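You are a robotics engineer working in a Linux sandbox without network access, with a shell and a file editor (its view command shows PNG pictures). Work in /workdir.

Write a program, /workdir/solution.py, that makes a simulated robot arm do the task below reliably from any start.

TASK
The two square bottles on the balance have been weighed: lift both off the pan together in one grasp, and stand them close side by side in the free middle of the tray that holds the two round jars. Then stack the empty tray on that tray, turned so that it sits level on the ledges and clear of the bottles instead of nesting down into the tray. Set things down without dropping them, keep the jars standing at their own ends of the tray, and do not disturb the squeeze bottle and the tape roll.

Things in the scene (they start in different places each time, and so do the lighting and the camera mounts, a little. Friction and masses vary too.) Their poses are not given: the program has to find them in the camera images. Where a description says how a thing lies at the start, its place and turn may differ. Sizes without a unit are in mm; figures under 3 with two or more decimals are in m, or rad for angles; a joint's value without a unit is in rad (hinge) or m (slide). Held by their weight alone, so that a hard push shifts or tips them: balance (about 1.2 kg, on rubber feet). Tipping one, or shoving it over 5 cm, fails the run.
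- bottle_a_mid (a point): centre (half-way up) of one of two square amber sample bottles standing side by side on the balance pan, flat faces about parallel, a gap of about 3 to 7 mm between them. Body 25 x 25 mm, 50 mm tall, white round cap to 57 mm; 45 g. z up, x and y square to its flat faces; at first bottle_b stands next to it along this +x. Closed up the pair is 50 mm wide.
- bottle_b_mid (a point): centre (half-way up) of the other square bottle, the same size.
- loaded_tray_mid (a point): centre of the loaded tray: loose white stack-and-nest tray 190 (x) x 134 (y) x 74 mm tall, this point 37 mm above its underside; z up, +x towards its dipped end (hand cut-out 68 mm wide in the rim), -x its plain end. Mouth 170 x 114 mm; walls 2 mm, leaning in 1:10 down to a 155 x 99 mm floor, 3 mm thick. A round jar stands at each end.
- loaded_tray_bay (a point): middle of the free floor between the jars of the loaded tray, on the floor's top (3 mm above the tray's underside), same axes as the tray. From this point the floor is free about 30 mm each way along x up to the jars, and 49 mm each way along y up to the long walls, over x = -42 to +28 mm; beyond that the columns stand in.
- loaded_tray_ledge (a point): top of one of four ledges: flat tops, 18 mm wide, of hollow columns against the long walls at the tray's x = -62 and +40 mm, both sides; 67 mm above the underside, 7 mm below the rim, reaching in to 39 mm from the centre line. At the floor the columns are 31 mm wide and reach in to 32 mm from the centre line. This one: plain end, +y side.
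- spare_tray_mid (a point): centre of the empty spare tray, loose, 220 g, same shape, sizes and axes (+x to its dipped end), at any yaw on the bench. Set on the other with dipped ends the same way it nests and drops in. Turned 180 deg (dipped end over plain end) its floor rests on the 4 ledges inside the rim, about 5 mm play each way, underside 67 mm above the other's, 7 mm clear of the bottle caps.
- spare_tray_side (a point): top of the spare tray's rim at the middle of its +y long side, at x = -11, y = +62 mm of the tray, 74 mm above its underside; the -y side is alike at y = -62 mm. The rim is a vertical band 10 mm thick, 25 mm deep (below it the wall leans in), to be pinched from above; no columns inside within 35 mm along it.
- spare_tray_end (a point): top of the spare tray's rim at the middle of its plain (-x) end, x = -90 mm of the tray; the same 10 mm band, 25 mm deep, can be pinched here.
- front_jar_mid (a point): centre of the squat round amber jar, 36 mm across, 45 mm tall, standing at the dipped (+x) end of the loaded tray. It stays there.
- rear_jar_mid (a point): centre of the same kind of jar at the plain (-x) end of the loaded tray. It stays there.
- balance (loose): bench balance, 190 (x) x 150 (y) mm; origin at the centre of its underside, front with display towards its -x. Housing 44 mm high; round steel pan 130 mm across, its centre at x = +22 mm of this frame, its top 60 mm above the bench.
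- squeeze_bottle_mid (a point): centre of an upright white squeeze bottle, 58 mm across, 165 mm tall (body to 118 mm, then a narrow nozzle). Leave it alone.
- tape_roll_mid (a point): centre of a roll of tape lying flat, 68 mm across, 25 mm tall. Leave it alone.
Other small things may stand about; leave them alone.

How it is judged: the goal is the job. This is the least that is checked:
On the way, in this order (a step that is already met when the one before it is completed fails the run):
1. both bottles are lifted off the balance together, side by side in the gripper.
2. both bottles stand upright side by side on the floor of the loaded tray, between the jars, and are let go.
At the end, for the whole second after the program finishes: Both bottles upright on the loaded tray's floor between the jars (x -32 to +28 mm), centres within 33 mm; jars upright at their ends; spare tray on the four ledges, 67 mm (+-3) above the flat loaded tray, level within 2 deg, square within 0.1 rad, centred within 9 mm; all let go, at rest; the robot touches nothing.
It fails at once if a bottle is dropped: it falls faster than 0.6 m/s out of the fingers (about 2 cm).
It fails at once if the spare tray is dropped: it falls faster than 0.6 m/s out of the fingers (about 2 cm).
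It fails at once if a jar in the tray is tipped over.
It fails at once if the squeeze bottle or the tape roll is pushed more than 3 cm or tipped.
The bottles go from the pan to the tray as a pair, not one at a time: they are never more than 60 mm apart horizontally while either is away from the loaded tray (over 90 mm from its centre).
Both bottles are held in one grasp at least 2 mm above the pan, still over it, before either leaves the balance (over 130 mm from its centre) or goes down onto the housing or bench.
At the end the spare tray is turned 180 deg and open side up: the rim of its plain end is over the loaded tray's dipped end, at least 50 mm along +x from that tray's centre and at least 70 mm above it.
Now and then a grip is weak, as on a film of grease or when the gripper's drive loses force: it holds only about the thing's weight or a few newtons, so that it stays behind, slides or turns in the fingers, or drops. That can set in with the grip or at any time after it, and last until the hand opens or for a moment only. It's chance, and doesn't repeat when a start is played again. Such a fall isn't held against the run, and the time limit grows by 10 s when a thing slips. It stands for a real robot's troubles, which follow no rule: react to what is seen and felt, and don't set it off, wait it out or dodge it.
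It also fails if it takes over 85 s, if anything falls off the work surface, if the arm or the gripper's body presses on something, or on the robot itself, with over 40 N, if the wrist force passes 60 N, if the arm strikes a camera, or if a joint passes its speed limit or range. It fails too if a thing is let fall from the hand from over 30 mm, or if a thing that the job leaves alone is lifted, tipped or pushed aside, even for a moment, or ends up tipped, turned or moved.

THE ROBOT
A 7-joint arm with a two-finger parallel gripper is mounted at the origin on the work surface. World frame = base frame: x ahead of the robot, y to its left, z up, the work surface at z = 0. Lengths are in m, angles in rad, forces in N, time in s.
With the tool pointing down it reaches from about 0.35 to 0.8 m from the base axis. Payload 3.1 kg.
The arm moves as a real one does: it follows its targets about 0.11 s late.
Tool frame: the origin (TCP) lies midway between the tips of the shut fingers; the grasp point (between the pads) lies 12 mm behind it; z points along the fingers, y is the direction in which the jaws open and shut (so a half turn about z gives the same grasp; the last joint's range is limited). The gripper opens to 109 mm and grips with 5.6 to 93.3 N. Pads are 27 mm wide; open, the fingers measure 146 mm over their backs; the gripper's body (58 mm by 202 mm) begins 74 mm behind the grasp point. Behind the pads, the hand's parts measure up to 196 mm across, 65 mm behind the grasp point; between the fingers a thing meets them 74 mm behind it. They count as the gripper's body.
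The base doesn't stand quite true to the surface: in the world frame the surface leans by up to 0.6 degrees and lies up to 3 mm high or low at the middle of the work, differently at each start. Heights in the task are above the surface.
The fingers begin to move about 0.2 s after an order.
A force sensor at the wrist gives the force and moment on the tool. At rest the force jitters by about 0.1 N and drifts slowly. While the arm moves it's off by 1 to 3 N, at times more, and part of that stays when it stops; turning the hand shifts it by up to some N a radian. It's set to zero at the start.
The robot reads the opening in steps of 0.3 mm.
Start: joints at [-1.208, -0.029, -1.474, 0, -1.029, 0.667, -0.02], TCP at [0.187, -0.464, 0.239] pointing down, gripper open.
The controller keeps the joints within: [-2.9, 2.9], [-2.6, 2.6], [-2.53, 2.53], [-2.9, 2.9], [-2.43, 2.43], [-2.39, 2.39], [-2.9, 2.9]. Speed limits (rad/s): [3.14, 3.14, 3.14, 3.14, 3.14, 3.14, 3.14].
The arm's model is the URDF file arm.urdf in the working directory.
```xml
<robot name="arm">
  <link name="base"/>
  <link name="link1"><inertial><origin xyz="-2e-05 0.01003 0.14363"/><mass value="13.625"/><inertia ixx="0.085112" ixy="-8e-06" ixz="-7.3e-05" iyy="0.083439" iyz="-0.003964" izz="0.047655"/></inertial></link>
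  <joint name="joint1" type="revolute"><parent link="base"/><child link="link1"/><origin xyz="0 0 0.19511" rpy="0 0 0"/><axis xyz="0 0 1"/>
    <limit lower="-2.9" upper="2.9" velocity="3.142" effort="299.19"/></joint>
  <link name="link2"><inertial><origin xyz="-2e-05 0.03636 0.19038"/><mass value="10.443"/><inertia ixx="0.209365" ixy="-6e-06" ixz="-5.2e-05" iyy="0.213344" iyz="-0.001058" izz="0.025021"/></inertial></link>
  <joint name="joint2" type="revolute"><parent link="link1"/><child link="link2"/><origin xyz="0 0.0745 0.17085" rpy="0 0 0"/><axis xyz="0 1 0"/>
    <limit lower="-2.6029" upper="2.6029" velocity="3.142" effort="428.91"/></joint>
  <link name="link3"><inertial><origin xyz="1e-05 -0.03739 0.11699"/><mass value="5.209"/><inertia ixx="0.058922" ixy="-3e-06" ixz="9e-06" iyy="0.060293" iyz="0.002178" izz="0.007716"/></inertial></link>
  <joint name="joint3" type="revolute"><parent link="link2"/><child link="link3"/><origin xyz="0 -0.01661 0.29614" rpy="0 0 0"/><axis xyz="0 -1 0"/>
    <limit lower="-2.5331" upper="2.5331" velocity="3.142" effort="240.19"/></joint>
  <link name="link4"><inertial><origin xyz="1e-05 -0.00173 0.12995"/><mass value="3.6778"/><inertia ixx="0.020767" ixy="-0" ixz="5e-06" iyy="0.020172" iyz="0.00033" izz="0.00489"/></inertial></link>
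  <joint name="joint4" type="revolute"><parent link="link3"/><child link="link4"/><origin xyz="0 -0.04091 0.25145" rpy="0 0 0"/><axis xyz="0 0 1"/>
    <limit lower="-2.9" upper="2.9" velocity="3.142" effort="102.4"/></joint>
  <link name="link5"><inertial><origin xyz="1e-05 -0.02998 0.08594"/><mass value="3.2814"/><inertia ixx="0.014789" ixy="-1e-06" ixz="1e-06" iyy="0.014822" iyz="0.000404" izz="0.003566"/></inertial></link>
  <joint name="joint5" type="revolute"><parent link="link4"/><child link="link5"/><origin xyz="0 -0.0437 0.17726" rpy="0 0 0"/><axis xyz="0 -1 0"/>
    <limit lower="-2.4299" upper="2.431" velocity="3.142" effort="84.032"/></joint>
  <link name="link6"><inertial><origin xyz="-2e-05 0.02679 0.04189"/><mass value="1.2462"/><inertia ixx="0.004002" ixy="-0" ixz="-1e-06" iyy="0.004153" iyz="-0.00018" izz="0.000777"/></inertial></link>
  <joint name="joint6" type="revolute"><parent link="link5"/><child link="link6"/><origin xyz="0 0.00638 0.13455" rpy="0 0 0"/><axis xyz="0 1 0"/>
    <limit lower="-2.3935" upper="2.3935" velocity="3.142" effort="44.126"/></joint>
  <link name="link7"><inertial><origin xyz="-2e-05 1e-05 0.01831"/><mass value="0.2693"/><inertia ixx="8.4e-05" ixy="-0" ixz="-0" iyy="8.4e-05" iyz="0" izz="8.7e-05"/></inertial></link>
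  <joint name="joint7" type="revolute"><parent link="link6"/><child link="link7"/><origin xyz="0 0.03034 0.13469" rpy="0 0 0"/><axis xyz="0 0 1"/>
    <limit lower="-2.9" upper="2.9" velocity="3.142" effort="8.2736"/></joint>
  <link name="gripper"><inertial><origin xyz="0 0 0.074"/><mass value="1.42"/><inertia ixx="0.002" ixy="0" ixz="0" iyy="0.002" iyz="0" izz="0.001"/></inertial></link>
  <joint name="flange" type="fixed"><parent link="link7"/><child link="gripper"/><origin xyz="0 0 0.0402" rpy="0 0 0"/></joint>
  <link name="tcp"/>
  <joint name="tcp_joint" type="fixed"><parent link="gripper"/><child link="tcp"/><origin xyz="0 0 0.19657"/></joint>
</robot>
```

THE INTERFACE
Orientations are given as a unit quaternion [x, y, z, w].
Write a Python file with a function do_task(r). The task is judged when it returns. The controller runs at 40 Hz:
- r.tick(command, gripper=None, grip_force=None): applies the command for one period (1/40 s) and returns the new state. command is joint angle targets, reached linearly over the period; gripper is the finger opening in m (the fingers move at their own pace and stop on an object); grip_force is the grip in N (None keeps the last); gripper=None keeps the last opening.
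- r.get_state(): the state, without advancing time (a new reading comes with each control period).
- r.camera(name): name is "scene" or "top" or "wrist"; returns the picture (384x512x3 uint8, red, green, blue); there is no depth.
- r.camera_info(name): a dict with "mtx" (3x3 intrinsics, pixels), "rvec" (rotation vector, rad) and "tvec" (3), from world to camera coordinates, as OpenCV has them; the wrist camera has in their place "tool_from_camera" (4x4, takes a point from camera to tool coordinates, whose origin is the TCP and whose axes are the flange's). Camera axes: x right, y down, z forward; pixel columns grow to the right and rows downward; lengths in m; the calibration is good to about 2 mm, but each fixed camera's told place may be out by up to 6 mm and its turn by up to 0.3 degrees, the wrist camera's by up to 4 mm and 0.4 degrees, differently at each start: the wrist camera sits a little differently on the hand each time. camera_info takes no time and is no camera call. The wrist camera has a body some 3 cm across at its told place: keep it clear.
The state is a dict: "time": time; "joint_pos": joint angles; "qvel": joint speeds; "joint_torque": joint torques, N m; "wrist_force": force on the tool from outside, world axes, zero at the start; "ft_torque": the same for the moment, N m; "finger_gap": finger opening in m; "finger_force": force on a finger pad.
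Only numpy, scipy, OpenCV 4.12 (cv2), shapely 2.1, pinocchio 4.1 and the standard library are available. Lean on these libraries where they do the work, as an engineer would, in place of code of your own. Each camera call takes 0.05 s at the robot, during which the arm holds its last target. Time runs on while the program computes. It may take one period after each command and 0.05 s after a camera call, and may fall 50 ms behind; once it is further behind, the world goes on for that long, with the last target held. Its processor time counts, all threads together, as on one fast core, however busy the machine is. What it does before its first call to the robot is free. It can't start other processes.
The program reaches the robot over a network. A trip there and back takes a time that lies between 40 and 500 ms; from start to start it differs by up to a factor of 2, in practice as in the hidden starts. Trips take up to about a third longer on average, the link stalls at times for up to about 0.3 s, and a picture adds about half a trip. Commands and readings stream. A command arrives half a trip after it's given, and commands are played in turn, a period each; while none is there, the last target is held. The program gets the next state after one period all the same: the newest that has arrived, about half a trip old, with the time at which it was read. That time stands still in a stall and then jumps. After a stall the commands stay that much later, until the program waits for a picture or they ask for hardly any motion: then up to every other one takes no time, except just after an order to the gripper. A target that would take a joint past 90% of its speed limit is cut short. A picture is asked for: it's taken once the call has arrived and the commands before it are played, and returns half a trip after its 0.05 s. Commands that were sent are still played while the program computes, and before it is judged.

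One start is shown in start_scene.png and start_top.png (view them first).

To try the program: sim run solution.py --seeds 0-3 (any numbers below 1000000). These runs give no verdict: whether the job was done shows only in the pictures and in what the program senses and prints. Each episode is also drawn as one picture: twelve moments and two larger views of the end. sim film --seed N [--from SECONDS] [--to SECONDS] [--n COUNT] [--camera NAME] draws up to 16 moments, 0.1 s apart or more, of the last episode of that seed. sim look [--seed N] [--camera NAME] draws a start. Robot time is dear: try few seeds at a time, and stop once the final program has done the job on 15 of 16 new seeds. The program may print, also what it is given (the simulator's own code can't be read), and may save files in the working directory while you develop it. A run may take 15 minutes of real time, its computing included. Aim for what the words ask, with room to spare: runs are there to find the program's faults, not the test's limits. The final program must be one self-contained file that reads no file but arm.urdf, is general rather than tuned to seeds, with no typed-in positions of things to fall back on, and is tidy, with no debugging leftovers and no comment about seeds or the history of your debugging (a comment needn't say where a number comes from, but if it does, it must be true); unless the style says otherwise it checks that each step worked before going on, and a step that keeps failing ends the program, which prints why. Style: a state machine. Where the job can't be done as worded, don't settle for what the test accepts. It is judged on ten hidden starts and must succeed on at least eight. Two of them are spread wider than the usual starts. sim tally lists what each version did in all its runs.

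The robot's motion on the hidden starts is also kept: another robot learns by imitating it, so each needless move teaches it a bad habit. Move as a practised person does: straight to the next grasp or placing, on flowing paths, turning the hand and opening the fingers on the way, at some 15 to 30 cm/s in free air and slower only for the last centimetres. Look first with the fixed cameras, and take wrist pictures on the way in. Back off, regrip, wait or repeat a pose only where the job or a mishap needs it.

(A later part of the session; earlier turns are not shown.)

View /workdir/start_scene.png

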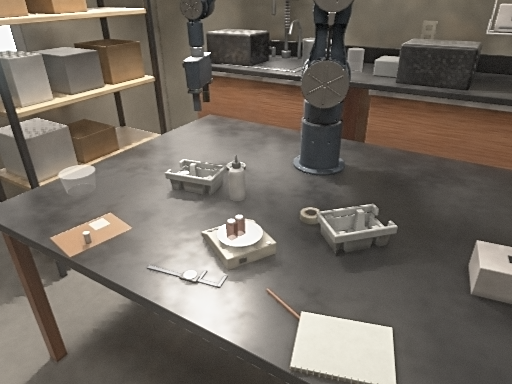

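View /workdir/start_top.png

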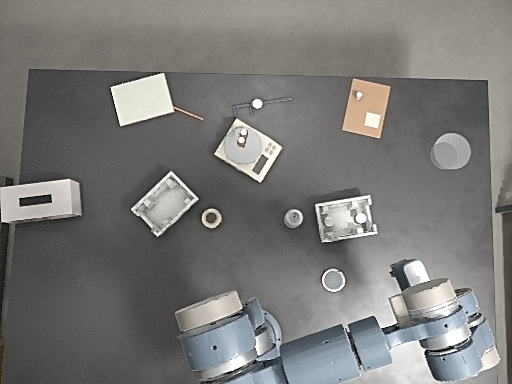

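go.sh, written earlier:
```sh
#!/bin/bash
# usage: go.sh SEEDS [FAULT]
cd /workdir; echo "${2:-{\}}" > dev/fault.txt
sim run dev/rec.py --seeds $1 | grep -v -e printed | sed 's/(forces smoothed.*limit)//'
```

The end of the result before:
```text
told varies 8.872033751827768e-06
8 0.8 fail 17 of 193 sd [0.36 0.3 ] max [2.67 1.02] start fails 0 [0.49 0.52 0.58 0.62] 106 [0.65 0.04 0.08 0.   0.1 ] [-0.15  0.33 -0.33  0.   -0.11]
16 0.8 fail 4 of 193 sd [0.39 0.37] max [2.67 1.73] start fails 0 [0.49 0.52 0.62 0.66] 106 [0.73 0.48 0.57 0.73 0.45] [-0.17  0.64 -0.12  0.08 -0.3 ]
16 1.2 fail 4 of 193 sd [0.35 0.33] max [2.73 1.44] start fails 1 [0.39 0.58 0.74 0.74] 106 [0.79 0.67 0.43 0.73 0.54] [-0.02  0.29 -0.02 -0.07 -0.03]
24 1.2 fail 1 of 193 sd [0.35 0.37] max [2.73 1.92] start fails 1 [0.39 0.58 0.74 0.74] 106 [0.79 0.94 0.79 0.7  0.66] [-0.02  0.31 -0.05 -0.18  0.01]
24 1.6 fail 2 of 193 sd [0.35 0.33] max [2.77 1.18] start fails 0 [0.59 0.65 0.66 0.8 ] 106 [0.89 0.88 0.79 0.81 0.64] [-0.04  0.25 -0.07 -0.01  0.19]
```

```bash
cd /workdir && cat solution.py | sed -n 1,700p
```

```bash
cd /workdir && cat solution.py | sed -n 700,1400p; cat dev/go.sh dev/ed.py
```

```text
"""Move two bottles from the balance into the loaded tray, then stack the spare tray on it.

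The fixed cameras give rough places; a wrist picture on the way in to each grasp and placing
refines them. Models of the things' edges are fitted to the pictures, and one Gaussian
estimate (`World`) ties things, bench and cameras together. `Job` is the state machine.
"""
import copy
import itertools
from collections import Counter

import cv2
import numpy as np
import pinocchio as pin
import shapely
from scipy.interpolate import CubicHermiteSpline
from scipy.linalg import eigvalsh
from scipy.optimize import approx_fprime

# ---------------------------------------------------------------- sizes (m)

TRAY_X, TRAY_Y, TRAY_TOP = 0.095, 0.067, 0.074      # half sizes, and height of the rim
RIM_WIDTH, RIM_DEPTH, RIM_ROUND = 0.010, 0.025, 0.002
TRAY_FLOOR, DIP_HALF = 0.003, 0.034
LEDGE_XS, LEDGE_Y, LEDGE_HALF, LEDGE_TOP = (-0.062, 0.040), 0.039, 0.009, 0.067
JAR_X, JAR_RADIUS, JAR_TOP = 0.049, 0.018, 0.048
BALANCE_X, BALANCE_Y, BALANCE_TOP = 0.095, 0.075, 0.044
BALANCE_KNEE, BALANCE_FRONT = -0.045, 0.022         # from this x the housing slopes down to this height
PAN_X, PAN_RADIUS, PAN_TOP = 0.022, 0.065, 0.060
BOTTLE_WIDTH, CAP_RADIUS, CAP_TOP = 0.025, 0.0105, 0.057
SQUEEZE_RADIUS, SQUEEZE_SHOULDER, SQUEEZE_NECK, SQUEEZE_TOP = 0.029, 0.118, 0.016, 0.165
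PAD_HALF, FINGER_THICK = 0.0135, 0.0185
BODY_X, BODY_Y, BODY_START = 0.029, 0.101, 0.077    # the hand's body, and its distance behind the TCP
WORK_CENTRE = np.array([0.55, 0.0])
WORK_RADII = (0.25, 0.90)                           # things are looked for this far from the base

# ---------------------------------------------------------------- motion and grips

PERIOD = 1 / 40
SPEED, ACCELERATION = 0.27, 0.9
NEAR_SPEED, NEAR_ACCELERATION = 0.15, 0.55          # the last stretch down to a thing
TURN_SPEED, TURN_ACCELERATION = 1.5, 4.5
CREEP_SPEED, TOUCH_FORCE = 0.007, 4.0
FINGER_SPEED = 0.06
WRIST_RANGE, JOINT_SPEED = 2.8, 2.5
HEADROOM, ELBOW_ROOM = 0.018, 0.02                  # kept clear above and beside things on the way
PICTURE_AGE = 0.095                                 # a picture is older than the reading that follows it
PIXEL_NOISE = 1.0

GRIP_BITE = 0.004                                   # the fingers are sent this far into what they grip
FULL_FORCE = 90.0                                   # for a grip that is felt to give way
PAIR_WIDTH, PAIR_FORCE = 2 * BOTTLE_WIDTH, 20.0
PAIR_ROOM, PAIR_RELEASE = 0.016, 0.060              # opening beyond the pair's width; opening to let go
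PAIR_HOLDS = (0.022, 0.033)                         # fingertips above the bottles' feet: usual, and high
BAY_X = -0.002                                      # middle of the free floor, along the tray
RIM_OPEN, RIM_FORCE = 0.024, 60.0
RIM_HOLD = 0.053                                    # fingertips above the tray's underside
TRIES = 4
BOTTLES = ("bottle_a", "bottle_b")


class Failure(Exception):
    """The job can't go on."""


# ---------------------------------------------------------------- geometry

def frame(position=(0, 0, 0), turn=(0, 0, 0)):
    """4x4 transform from a position and a rotation vector."""
    out = np.eye(4)
    out[:3, :3] = pin.exp3(np.array(turn, float))
    out[:3, 3] = position
    return out


def flat(x, y, yaw, z=0.0):
    return frame((x, y, z), (0, 0, yaw))


def apply(transform, points):
    return np.asarray(points) @ transform[:3, :3].T + transform[:3, 3]


def heading(transform):
    return np.arctan2(transform[1, 0], transform[0, 0])


def lean(transform):
    """Angle between a frame's z axis and the vertical."""
    return np.arccos(min(1.0, abs(transform[2, 2])))


def wrap(angle):
    return (angle + np.pi) % (2 * np.pi) - np.pi


def corners(xs, ys, zs):
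    return np.array(list(itertools.product(xs, ys, zs)))


def shadow(points):
    """Outline of a set of points (or of several sets) seen from above."""
    return shapely.convex_hull(shapely.multipoints(np.asarray(points)[..., :2]))


UP = np.array([0.0, 0.0, 1.0])
DOWN = frame(turn=(np.pi, 0, 0))
FLIPS = (np.eye(4), flat(0, 0, np.pi))              # as is, and turned half round
TRAY_BOX = corners((-TRAY_X, TRAY_X), (-TRAY_Y, TRAY_Y), (0, TRAY_TOP))
BALANCE_BOX = corners((-BALANCE_X, BALANCE_X), (-BALANCE_Y, BALANCE_Y), (0, PAN_TOP))
BOTTLE_BOX = corners(*[(-BOTTLE_WIDTH / 2, BOTTLE_WIDTH / 2)] * 2, (0, CAP_TOP))
BODY_BOX = corners((-BODY_X, BODY_X), (-BODY_Y, BODY_Y), (-BODY_START,))


def finger_box(gap):
    return corners((-PAD_HALF, PAD_HALF), (-gap / 2 - FINGER_THICK, gap / 2 + FINGER_THICK), (0,))


def hand_pose(place):
    """The tool's pose at a place, which is x, y, z, yaw and two small tilts away from pointing down."""
    x, y, z, yaw, *tilt = place
    return flat(x, y, yaw, z) @ frame(turn=(*tilt, 0)) @ DOWN


def hand_place(pose, near):
    """The place of a tool pose, with its yaw within a half turn of `near`."""
    yaw = near + wrap(heading(pose) - near)
    for _ in range(3):
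        tilt = pin.log3((flat(0, 0, -yaw) @ pose @ DOWN)[:3, :3])
        yaw += tilt[2]
    return np.array([*pose[:3, 3], yaw, *tilt[:2]])


def wrist_angle(place):
    """The last joint's angle at a place."""
    return np.pi + np.arctan2(place[1], place[0]) - place[3]


def hand_places(pose):
    """The places that give a tool pose with the last joint within its range."""
    place = hand_place(pose, np.pi + np.arctan2(pose[1, 3], pose[0, 3]))
    return [place] if abs(wrist_angle(place)) < WRIST_RANGE else []


def raised(place, height, axis=UP):
    return place + np.r_[height * axis, 0, 0, 0]


def finger_axis(place):
    """The direction from the fingertips back along the fingers."""
    return -hand_pose(place)[:3, 2]


# ---------------------------------------------------------------- edge models
# A model has one row per edge point: position (3), direction along the edge (3), rounding
# radius, and depth of the face below it. In a picture the brighter side is on the left.

def line(a, b, step=0.005, radius=0.0, face=0.0):
    a, b = np.array(a, float), np.array(b, float)
    length = np.linalg.norm(b - a)
    n = max(2, round(length / step))
    points = a + np.outer((np.arange(n) + 0.5) / n, b - a)
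    return np.c_[points, np.tile([*(b - a) / length, radius, face], (n, 1))]


def outline(points, **options):
    return np.vstack([line(a, b, **options) for a, b in zip(points, points[1:])])


def rectangle(x0, x1, y0, y1, z):
    return outline([(x0, y0, z), (x1, y0, z), (x1, y1, z), (x0, y1, z), (x0, y0, z)])


def circle(z, radius, n=24, dark=False):
    angles = np.arange(n) * 2 * np.pi / n
    c, s, zero, sense = np.cos(angles), np.sin(angles), np.zeros(n), -1 if dark else 1
    return np.c_[radius * c, radius * s, zero + z, -sense * s, sense * c, zero, zero, zero]


def moved(model, transform):
    return np.c_[apply(transform, model[:, :3]), model[:, 3:6] @ transform[:3, :3].T, model[:, 6:]]


def rim_edges():
    x, y, z = TRAY_X - RIM_ROUND, TRAY_Y - RIM_ROUND, TRAY_TOP - RIM_ROUND
    return outline([(x, DIP_HALF, z), (x, y, z), (-x, y, z), (-x, -y, z), (x, -y, z), (x, -DIP_HALF, z)],
                   radius=RIM_ROUND, face=RIM_DEPTH - 2 * RIM_ROUND)


def ledge_edges():
    y, wall, z = LEDGE_Y, LEDGE_Y + 0.014, LEDGE_TOP
    paths = []
    for x in LEDGE_XS:
        a, b = x - LEDGE_HALF, x + LEDGE_HALF
        paths += [[(a, wall, z), (a, y, z), (b, y, z), (b, wall, z)],
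                  [(b, -wall, z), (b, -y, z), (a, -y, z), (a, -wall, z)]]
    return np.vstack([outline(path, step=0.004, radius=0.00025) for path in paths])


def housing_edges():
    x, y, knee, top, low = BALANCE_X, BALANCE_Y, BALANCE_KNEE, BALANCE_TOP, BALANCE_FRONT
    return np.vstack([outline([(knee, -y, top), (x, -y, top), (x, y, top), (knee, y, top)], face=0.035),
                      outline([(knee, y, top), (-x, y, low), (-x, -y, low), (knee, -y, top)], face=0.018)])


def pad_edges(gap):
    """Tip and back of each green pad's face towards the wrist camera, in the tool frame."""
    tip, root, y, back = -0.0114, -0.0124, gap / 2, gap / 2 + 0.0089
    return np.vstack([line((tip, y + 0.001, 0), (tip, y + 0.007, 0), 0.001),
                      line((tip, -y - 0.007, 0), (tip, -y - 0.001, 0), 0.001),
                      line((tip, back, -0.002), (root, back, -0.022), 0.003),
                      line((root, -back, -0.022), (tip, -back, -0.002), 0.003)])


def hand_boxes(gap):
    """Boxes around the parts of the hand that the wrist camera sees, in the tool frame."""
    boxes = [corners((-0.021, 0.03), (-0.13, 0.13), (-0.088, -0.12))]
    for side in (1, -1):
        inner = side * (gap / 2 - 0.001)
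        boxes.append(corners((-0.015, 0.015), (inner, inner + side * 0.021), (0, -0.09)))
        boxes.append(corners((-0.018, 0.018), (inner + side * 0.012, inner + side * 0.07), (-0.075, -0.09)))
    return boxes


LEDGES, HOUSING = ledge_edges(), housing_edges()
TRAY = np.vstack([rim_edges(), LEDGES])
RIM_BAND = np.vstack([rectangle(-TRAY_X, TRAY_X, -TRAY_Y, TRAY_Y, TRAY_TOP),
                      rectangle(TRAY_X - RIM_WIDTH, RIM_WIDTH - TRAY_X, RIM_WIDTH - TRAY_Y, TRAY_Y - RIM_WIDTH,
                                TRAY_TOP)])
DISPLAY = rectangle(-0.053, -0.078, -0.010, 0.058, 0.034)
SQUEEZE_BODY = circle(SQUEEZE_SHOULDER, SQUEEZE_RADIUS, 40)
SQUEEZE = np.vstack([SQUEEZE_BODY, circle(SQUEEZE_SHOULDER, 0.013, 20, dark=True)])
# A bottle seen from its -x side, against its own amber: the cap's lower rim and the near face's foot.
BOTTLE = np.vstack([circle(0.052, 0.0101, 32)[8:25], line((-0.0113, -0.008, 0), (-0.0113, 0.008, 0), 0.0015)])


# ---------------------------------------------------------------- pictures

def sample(image, pixels):
    points = np.asarray(pixels, np.float32)
    values = cv2.remap(image, points.reshape(len(points), -1, 2), None, cv2.INTER_LINEAR,
                       borderMode=cv2.BORDER_REPLICATE)
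    return values.reshape(points.shape[:-1] + image.shape[2:])


def gradient_field(grey, blur=1.2):
    """Brightness gradient with its length squashed, so that edges count and contrast hardly does."""
    smooth = cv2.GaussianBlur(grey, (0, 0), 0.7)
    dx, dy = cv2.Sobel(smooth, -1, 1, 0, scale=1 / 8), cv2.Sobel(smooth, -1, 0, 1, scale=1 / 8)
    length = cv2.magnitude(dx, dy) + 12
    return cv2.GaussianBlur(cv2.merge([dx / length, dy / length]), (0, 0), blur)


def best_shift(field, pixels, normals, search, step=2):
    """The shift of a whole model, in pixels, that lays it best on a gradient field, and its score."""
    steps = np.arange(-search, search + 1, step)
    shifts = np.stack(np.meshgrid(steps, steps), axis=-1).reshape(-1, 2)
    scores = -np.einsum("snk,nk->s", sample(field, shifts[:, None] + pixels), normals) / len(pixels)
    return shifts[scores.argmax()], scores.max()


def find_edges(grey, pixels, normals, reach, either=False):
    """Offset along each normal to the best bright-to-dark step (or `either` way), and whether there is one."""
    steps = np.arange(-reach - 1.5, reach + 1.6, 0.5)
    along = np.c_[-normals[:, 1], normals[:, 0]]
    probes = pixels[:, None] + steps[:, None] * normals[:, None]
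    profile = sum(sample(grey, probes + k * along[:, None]) for k in (-1, 0, 1)) / 3
    fall = (profile[:, :-4] + profile[:, 1:-3] - profile[:, 3:-1] - profile[:, 4:]) / 3
    fall = np.abs(fall) if either else fall
    before, at, after, steps = fall[:, :-2], fall[:, 1:-1], fall[:, 2:], steps[3:-3]
    peaks = (at > 5) & (at >= before) & (at >= after)
    offsets = steps + 0.25 * (after - before) / np.maximum(2 * at - before - after, 1e-3)
    best = np.arange(len(at)), (peaks * at * np.exp(-0.5 * (steps / reach) ** 2)).argmax(axis=1)
    return offsets[best] * peaks[best], peaks[best]


class View:
    """A picture with its camera. A wrist picture also has the tool's pose and the finger gap."""

    def __init__(self, name, image, info, tool=None, gap=None):
        self.name, self.image, self.mtx, self.tool, self.gap = name, image, np.array(info["mtx"]), tool, gap
        self.grey = cv2.cvtColor(image, cv2.COLOR_RGB2GRAY).astype(np.float32)
        if tool is None:
            self.mount = np.linalg.inv(frame(np.ravel(info["tvec"]), np.ravel(info["rvec"])))
            self.pose, self.hand = self.mount, []
        else:
            self.mount = np.array(info["tool_from_camera"])
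            self.pose, self.hand = tool @ self.mount, [apply(tool, box) for box in hand_boxes(gap)]

    def project(self, points, pose=None):
        """Pixels and depths of world points."""
        pose = self.pose if pose is None else pose
        local = (np.asarray(points) - pose[:3, 3]) @ pose[:3, :3] @ self.mtx.T
        return local[..., :2] / local[..., 2:], local[..., 2]

    def project_edges(self, model, pose=None):
        """Pixels of edge points given in the world, and the normals towards their darker side."""
        pixels, depth = self.project(model[:, :3], pose)
        along = self.project(model[:, :3] + 1e-4 * model[:, 3:6], pose)[0] - pixels
        normals = np.c_[-along[:, 1], along[:, 0]] / np.linalg.norm(along, axis=1)[:, None]
        return pixels + normals * (self.mtx[0, 0] * model[:, 6] / depth)[:, None], normals

    def uncovered(self, covers):
        """Mask of the picture outside the outlines of some point sets."""
        mask = np.zeros(self.grey.shape, np.uint8)
        mask[3:-3, 3:-3] = 255
        for points in covers:
            cv2.fillConvexPoly(mask, cv2.convexHull(self.project(points)[0].round().astype(np.int32)), 0)
        return mask

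    def visible(self, model, covers):
        """Which edge points are in the picture, uncovered, and without a face showing beside them."""
        pixels, normals = self.project_edges(model)
        keep = sample(self.uncovered(covers), pixels) == 255
        if self.tool is not None:
            face = self.project(model[:, :3] - np.outer(model[:, 7], UP))[0] - self.project(model[:, :3])[0]
            keep &= (face * normals).sum(axis=1) < 1.5
        return keep

    def edge_strength(self, model):
        """Brightness step across each edge point, squashed into -1..1."""
        pixels, normals = self.project_edges(model)
        step = sample(self.grey, pixels - normals) - sample(self.grey, pixels + normals)
        return step / (np.abs(step) + 30)

    def best_strength(self, model, poses):
        """Mean edge strength of a model at the best of some poses."""
        strengths = self.edge_strength(np.vstack([moved(model, pose) for pose in poses]))
        return strengths.reshape(len(poses), -1).mean(axis=1).max()

    def match_scores(self, image, model, poses):
        """How well a model lies on an image's edges, the hand's left out, at each of many poses."""
        field = gradient_field(image) * (self.uncovered(self.hand) > 0)[..., None]
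        pixels, normals = self.project_edges(np.vstack([moved(model, pose) for pose in poses]))
        slopes = sample(field, pixels.reshape(len(poses), -1, 2))
< truncated lines 335-414 >
...= apply(base, np.dstack([*np.meshgrid(axis, axis), np.full((len(axis),) * 2, CAP_TOP)]))
    plan = sample(view.image, view.project(places)[0]).astype(np.float32)
    r = np.hypot(*np.mgrid[-16:17, -16:17]) * cell
    disc, ring = r < CAP_RADIUS - 0.002, (r > CAP_RADIUS + 0.001) & (r < CAP_RADIUS + 0.005)
    amber = (plan[..., 0] - plan[..., 1] - 4).clip(0, 25)
    score = cv2.filter2D(plan[..., 2] - 4 * amber, -1, disc / disc.sum() - ring / ring.sum())
    peaks = np.argwhere((score == cv2.dilate(score, np.ones((9, 9)))) & (score > 30))
    peaks = sorted(map(tuple, peaks), key=lambda peak: -score[peak])[:12]
    pairs = [(a, b) for a, b in itertools.combinations(peaks, 2)
             if 0.022 < np.linalg.norm(places[a] - places[b]) < apart]
    return [places[peak] for peak in max(pairs, key=lambda pair: score[pair[1]])] if pairs else None


# ---------------------------------------------------------------- estimate of the world

class World:
    """Gaussian estimate of the things' places, the bench plane and the cameras' mounting errors."""

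    def __init__(self):
        self.mean, self.cov, self.slots = np.zeros(0), np.zeros((0, 0)), {}
        self.start("bench", np.zeros(3), [0.002, 0.006, 0.006])
        self.start("wrist", np.zeros(6), [0.002] * 3 + [0.003] * 3)
        self.start("top", np.zeros(6), [0.0035] * 3 + [0.003] * 3)
        self.start("sway", np.zeros(6), np.full(6, 1e-3))       # of the tool, at the latest wrist picture

    def __getitem__(self, name):
        return self.mean[self.slots[name]]

    def start(self, name, mean, sigma):
        """Start one part of the estimate, forgetting what was known of it."""
        if name not in self.slots:
            self.slots[name] = len(self.mean) + np.arange(len(mean))
            self.mean, self.cov = np.pad(self.mean, (0, len(mean))), np.pad(self.cov, (0, len(mean)))
        slot = self.slots[name]
        self.mean[slot] = mean
        self.cov[slot, :] = self.cov[:, slot] = 0
        self.cov[slot, slot] = np.square(sigma)

    def stand(self, name, x, y, yaw, z=0.0, spread=0.01, rise=0.0003, tilt=1e-4):
        """Start a thing's estimate: x, y, yaw, height, roll and pitch on the bench."""
        self.start(name, [x, y, yaw, z, 0, 0], [spread, spread, 0.1, rise, tilt, tilt])

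    def loosen(self, name, sigma):
        """Allow that a thing has moved a little."""
        self.cov[self.slots[name], self.slots[name]] += np.square(sigma)

    def set_yaw(self, name, yaw):
        self.mean[self.slots[name][2]] = yaw

    def turn_round(self, name):
        slot = self.slots[name]
        self.mean[slot[2]] += np.pi
        self.mean[slot[4:]] *= -1
        self.cov[slot[4:], :] *= -1
        self.cov[:, slot[4:]] *= -1

    def part(self, name, mean):
        return (self.mean if mean is None else mean)[self.slots[name]]

    def offset(self, name, mean=None):
        values = self.part(name, mean)
        return frame(values[:3], values[3:])

    def bench(self, mean=None):
        z, roll, pitch = self.part("bench", mean)
        return frame((*WORK_CENTRE, z), (roll, pitch, 0)) @ frame((*-WORK_CENTRE, 0))

    def pose(self, name, mean=None):
        x, y, yaw, z, roll, pitch = self.part(name, mean)
        return self.bench(mean) @ flat(x, y, yaw, z) @ frame(turn=(roll, pitch, 0))

    def tool(self, view, mean=None):
        return view.tool @ self.offset("sway", mean)

    def camera(self, view, mean=None):
        mount = view.mount @ self.offset(view.name, mean)
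        return mount if view.tool is None else self.tool(view, mean) @ mount

    def fit(self, view, names, edges, covers=(), image=None, search=0, reaches=(5, 3, 2, 2), need=0.4,
            either=False):
        """Match a model to a picture and update the estimate.

        `edges(mean)` gives the model in the world and `names` are the things it depends on. `covers`
        are point sets that hide it, and `search` is how many pixels it may be off as a whole. Returns
        the share of edges that fit, in the worst direction; 0, and no update, if that is below `need`."""
        image = view.grey if image is None else image
        used = np.concatenate([self.slots[name] for name in (view.name, "sway", "bench", *names)])
        view.pose = self.camera(view)
        keep = view.visible(edges(self.mean), covers)
        if keep.sum() < 12:
            return 0.0

        def predict(change):
            mean = self.mean.copy()
            mean[used] += change
            return view.project_edges(edges(mean)[keep], self.camera(view, mean))

        before = self.cov[np.ix_(used, used)]
        prior, change = np.linalg.inv(before), np.zeros(len(used))
        pixels, normals = predict(change)
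        shift = best_shift(gradient_field(image), pixels, normals, search)[0] if search else np.zeros(2)
        for turn, reach in enumerate(reaches):
            if turn == 0 or reach > 2:
                jacobian = approx_fprime(change, lambda c: (predict(c)[0] * normals).sum(axis=1), 1e-6)
            error, found = find_edges(image, pixels + shift, normals, reach, either)
            miss = normals @ shift + error + jacobian @ change
            for softness in (1.0, 0.5, 0.3, 0.3):
                weight = found / (1 + (error / (softness * reach)) ** 2) ** 2 / PIXEL_NOISE ** 2
                information = prior + jacobian.T * weight @ jacobian
                change = np.linalg.solve(information, jacobian.T @ (weight * miss))
                error = miss - jacobian @ change
            (pixels, normals), shift = predict(change), np.zeros(2)
        matched = normals[found & (np.abs(error) < 0.9)]
        share = eigvalsh(matched.T @ matched, normals.T @ normals + 1e-6 * np.eye(2))[0]
        if share < need:
            return 0.0
        gain = self.cov[:, used] @ prior
        self.mean = self.mean + gain @ change
        self.cov = self.cov - gain @ (before - np.linalg.inv(information)) @ gain.T
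        self.cov = (self.cov + self.cov.T) / 2
        view.pose = self.camera(view)
        return share

    def fit_standing(self, view, names, model, covers=(), **options):
        return self.fit(view, names, lambda mean: np.vstack([moved(model, self.pose(name, mean)) for name in names]),
                        [*view.hand, *covers], **options)

    def fit_held(self, view, held, model, image, shift, need):
        """Where things sit in the hand, near where `held` has them (`shift` along x); None if not there."""
        slips = ["slip_" + name for name in held]
        for slip in slips:
            self.start(slip, np.zeros(6), [shift, 0.0003, 0.0015, 0.005, 0.012, 0.004])

        def poses(mean=None):
            return {name: self.offset(slip, mean) @ held[name] for name, slip in zip(held, slips)}

        def edges(mean):
            return np.vstack([moved(model, self.tool(view, mean) @ pose) for pose in poses(mean).values()])

        found = self.fit(view, slips, edges, view.hand, image, reaches=(4, 2, 2), need=need, either=True)
        return poses() if found else None

    def find_slipped(self, view, held, model, image):
        """The likeliest poses of held things, had they slid or turned between the pads."""
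        moves = [frame((0, 0, -0.01), (0, turn, 0)) @ frame((0, 0, 0.01 + slide))
                 for slide, turn in itertools.product(np.arange(0, 0.025, 0.002), np.arange(-12, 13) * 0.03)]
        tool = self.tool(view)
        return {name: moves[view.match_scores(image, model, [tool @ move @ pose for move in moves]).argmax()] @ pose
                for name, pose in held.items()}

    def fit_pads(self, view):
        """Correct the wrist camera's mounting from where the finger pads show."""
        pads = pad_edges(view.gap)
        return self.fit(view, [], lambda mean: moved(pads, self.tool(view, mean)), image=view.greenness(), search=10,
                        reaches=(3, 2, 2))

    def with_fallen_tray(self, view, name):
        """A copy of the estimate fitted to a tray that may lie raised or askew; None if none fits."""
        x, y, yaw = self[name][:3]
        field, bench, guesses = gradient_field(view.grey, 2.0), self.bench(), []
        tilts = np.linspace(-0.45, 0.45, 7)
        for z, roll, pitch in itertools.product(np.linspace(0, 0.075, 6), tilts, tilts):
            turned = flat(0, 0, yaw) @ frame(turn=(roll, pitch, 0))
            if z + apply(turned, TRAY_BOX)[:, 2].min() > -0.015:
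                origin = np.array([x, y]) - TRAY_TOP * turned[:2, 2]
                band = moved(RIM_BAND[::3], bench @ frame((*origin, z)) @ turned)
                shift, score = best_shift(field, *view.project_edges(band), 30, 4)
                move = view.pose[:2, :2] @ shift * view.project(band[:, :3])[1].mean() / view.mtx[0, 0]
                guesses.append((score, [*origin + move, yaw, z, roll, pitch]))
        fits = []
        for (_, guess), turn in itertools.product(sorted(guesses, reverse=True)[:4], (False, True)):
            trial = copy.deepcopy(self)
            trial.start(name, guess, [0.01, 0.01, 0.1, 0.015, 0.15, 0.15])
            if turn:
                trial.turn_round(name)
            fits.append((trial.fit_standing(view, [name], TRAY, search=6, reaches=(8, 5, 3, 2, 2), need=0.6), trial))
        share, trial = max(fits, key=lambda fit: fit[0])
        return trial if share else None


# ---------------------------------------------------------------- motion

class Stroke:
    """Progress from 0 to 1 over a distance and a turn, with smooth ramps of speed at both ends."""

    def __init__(self, distance, turn=0.0, speed=SPEED, acceleration=ACCELERATION):
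        distance, turn = abs(distance) + 1e-6, abs(turn) + 1e-6
        push = min(acceleration / distance, TURN_ACCELERATION / turn, 100.0) * 2 / np.pi
        self.rate = min(speed / distance, TURN_SPEED / turn, np.sqrt(push))
        self.ramp = self.rate / push
        self.duration = 1 / self.rate + self.ramp

    def __call__(self, time):
        return self.rate * (self.run_up(time) - self.run_up(time - 1 / self.rate))

    def run_up(self, time):
        ramping = np.clip(time, 0, self.ramp)
        return (ramping - self.ramp / np.pi * np.sin(np.pi * ramping / self.ramp)) / 2 + np.maximum(time - self.ramp, 0)

    def times(self, progress):
        """When each amount of progress is reached."""
        times = np.linspace(0, self.duration, 100)
        return np.interp(progress, self(times), times)


def track(start, goal, progress):
    """Places along the way across: straight, but bowed outwards where that would pass near the base."""
    share = np.asarray(progress)[:, None]
    places = start + share * (goal - start)
    ends = np.array([start[:2], goal[:2]])
    radii, angles = np.linalg.norm(ends, axis=1), np.arctan2(ends[:, 1], ends[:, 0])
    angle = angles[0] + share * (angles[1] - angles[0])
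    arc = (radii[0] + share * (radii[1] - radii[0])) * np.c_[np.cos(angle), np.sin(angle)]
    nearest = shapely.LineString(ends).distance(shapely.Point(0, 0))
    bow = np.clip((min(0.40, radii.min()) - nearest) / (radii.min() - nearest + 1e-6), 0, 1)
    places[:, :2] += bow * (arc - places[:, :2])
    return places


def lowest_heights(places, parts, obstacles):
    """The least TCP height between successive places at which `parts` of the hand clear the obstacles."""
    poses = [hand_pose(place) for place in places]
    heights = np.zeros(len(places) - 1)
    for part in parts:
        points = np.array([apply(pose, part) for pose in poses])
        swept = shadow(np.concatenate([points[:-1], points[1:]], axis=1))
        hang = (places[:, 2] - points[..., 2].min(axis=1)).max()
        for shape, top in obstacles:
            near = shapely.dwithin(swept, shape, ELBOW_ROOM)
            heights[near] = np.maximum(heights[near], top + HEADROOM + hang)
    return heights


def arch(start, goal, parts, obstacles):
    """A path up, across and down, the three strokes overlapping as far as the obstacles allow."""
    progress = np.linspace(0, 1, 33)
    places = track(start, goal, progress)
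    length = np.linalg.norm(np.diff(places[:, :2], axis=0), axis=1).sum()
    across = Stroke(length, np.abs(goal - start)[3:].max())
    floor = lowest_heights(places, parts, obstacles)
    if length < 0.01 and np.abs(goal - start)[3:].max() < 0.1:
        floor[:] = 0
    top = max(floor.max() + min(0.15 * length, 0.03), start[2], goal[2])
    rise, fall = top - start[2] + 1e-9, top - goal[2] + 1e-9
    up, down = Stroke(rise, speed=0.2), Stroke(fall, speed=0.2, acceleration=NEAR_ACCELERATION)
    slack = 0.0015 / max(length + BODY_Y * abs(goal[3] - start[3]), 0.01)     # sideways play at either end
    passing = across.times(progress.clip(slack, 1 - slack))
    wait = max(0.0, (up.times((floor - start[2]) / rise) - passing[:-1]).max())
    sink = (wait + passing[1:] - down.times((top - floor) / fall)).max()
    times = np.arange(1, np.ceil(max(up.duration, wait + across.duration, sink + down.duration) / PERIOD) + 1) * PERIOD
    path = track(start, goal, across(times - wait))
    path[:, 2] = start[2] + rise * up(times) - fall * down(times - max(sink, 0.0))
    return path


def straight(start, goal, axis=UP, creep=0.0, creep_speed=CREEP_SPEED):
    """A path to a near goal that lines up first and ends along an axis; it then creeps on by `creep`."""
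    advance = (goal - start)[:3] @ axis
    aside = raised(goal, -advance, axis) - start
    along = Stroke(advance, speed=NEAR_SPEED, acceleration=NEAR_ACCELERATION)
    lining_up = Stroke(np.linalg.norm(aside[:3]), np.abs(aside[3:]).max(), NEAR_SPEED, NEAR_ACCELERATION)
    wait = max(0.0, lining_up.duration - 0.45 * along.duration)
    arrive = wait + along.duration
    slow = Stroke(creep, speed=creep_speed, acceleration=0.1)
    times = np.arange(1, np.ceil((arrive + (slow.duration if creep else 0)) / PERIOD) + 1) * PERIOD
    path = start + np.outer(lining_up(times), aside)
    path[:, :3] += np.outer(advance * along(times - wait) - creep * slow(times - arrive + 0.15), axis)
    return path


class Arm:
    """The robot: follows paths of places, works the fingers and takes pictures."""

    def __init__(self, robot, model):
        self.robot, self.model, self.data, self.tcp = robot, model, model.createData(), model.getFrameId("tcp")
        self.state = robot.get_state()
        self.joints = np.array(self.state["joint_pos"])
        self.place = hand_place(self.tool_pose(), np.pi + self.joints[0] - self.joints[6])
        self.posture = np.array([0, 0, -self.joints[4] / self.joints[2], 0, 1, 0, 0])    # both elbows bend alike
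        self.opening = self.opening_goal = self.gap
        self.force = PAIR_FORCE
        self.width = None       # of what is being held
        self.firm = 0.0         # finger force below which the grip is giving way
        self.weak_for = 0.0     # how long it has been giving way
        self.last_held = None   # joint angles at the latest reading with the load in hand

    @property
```

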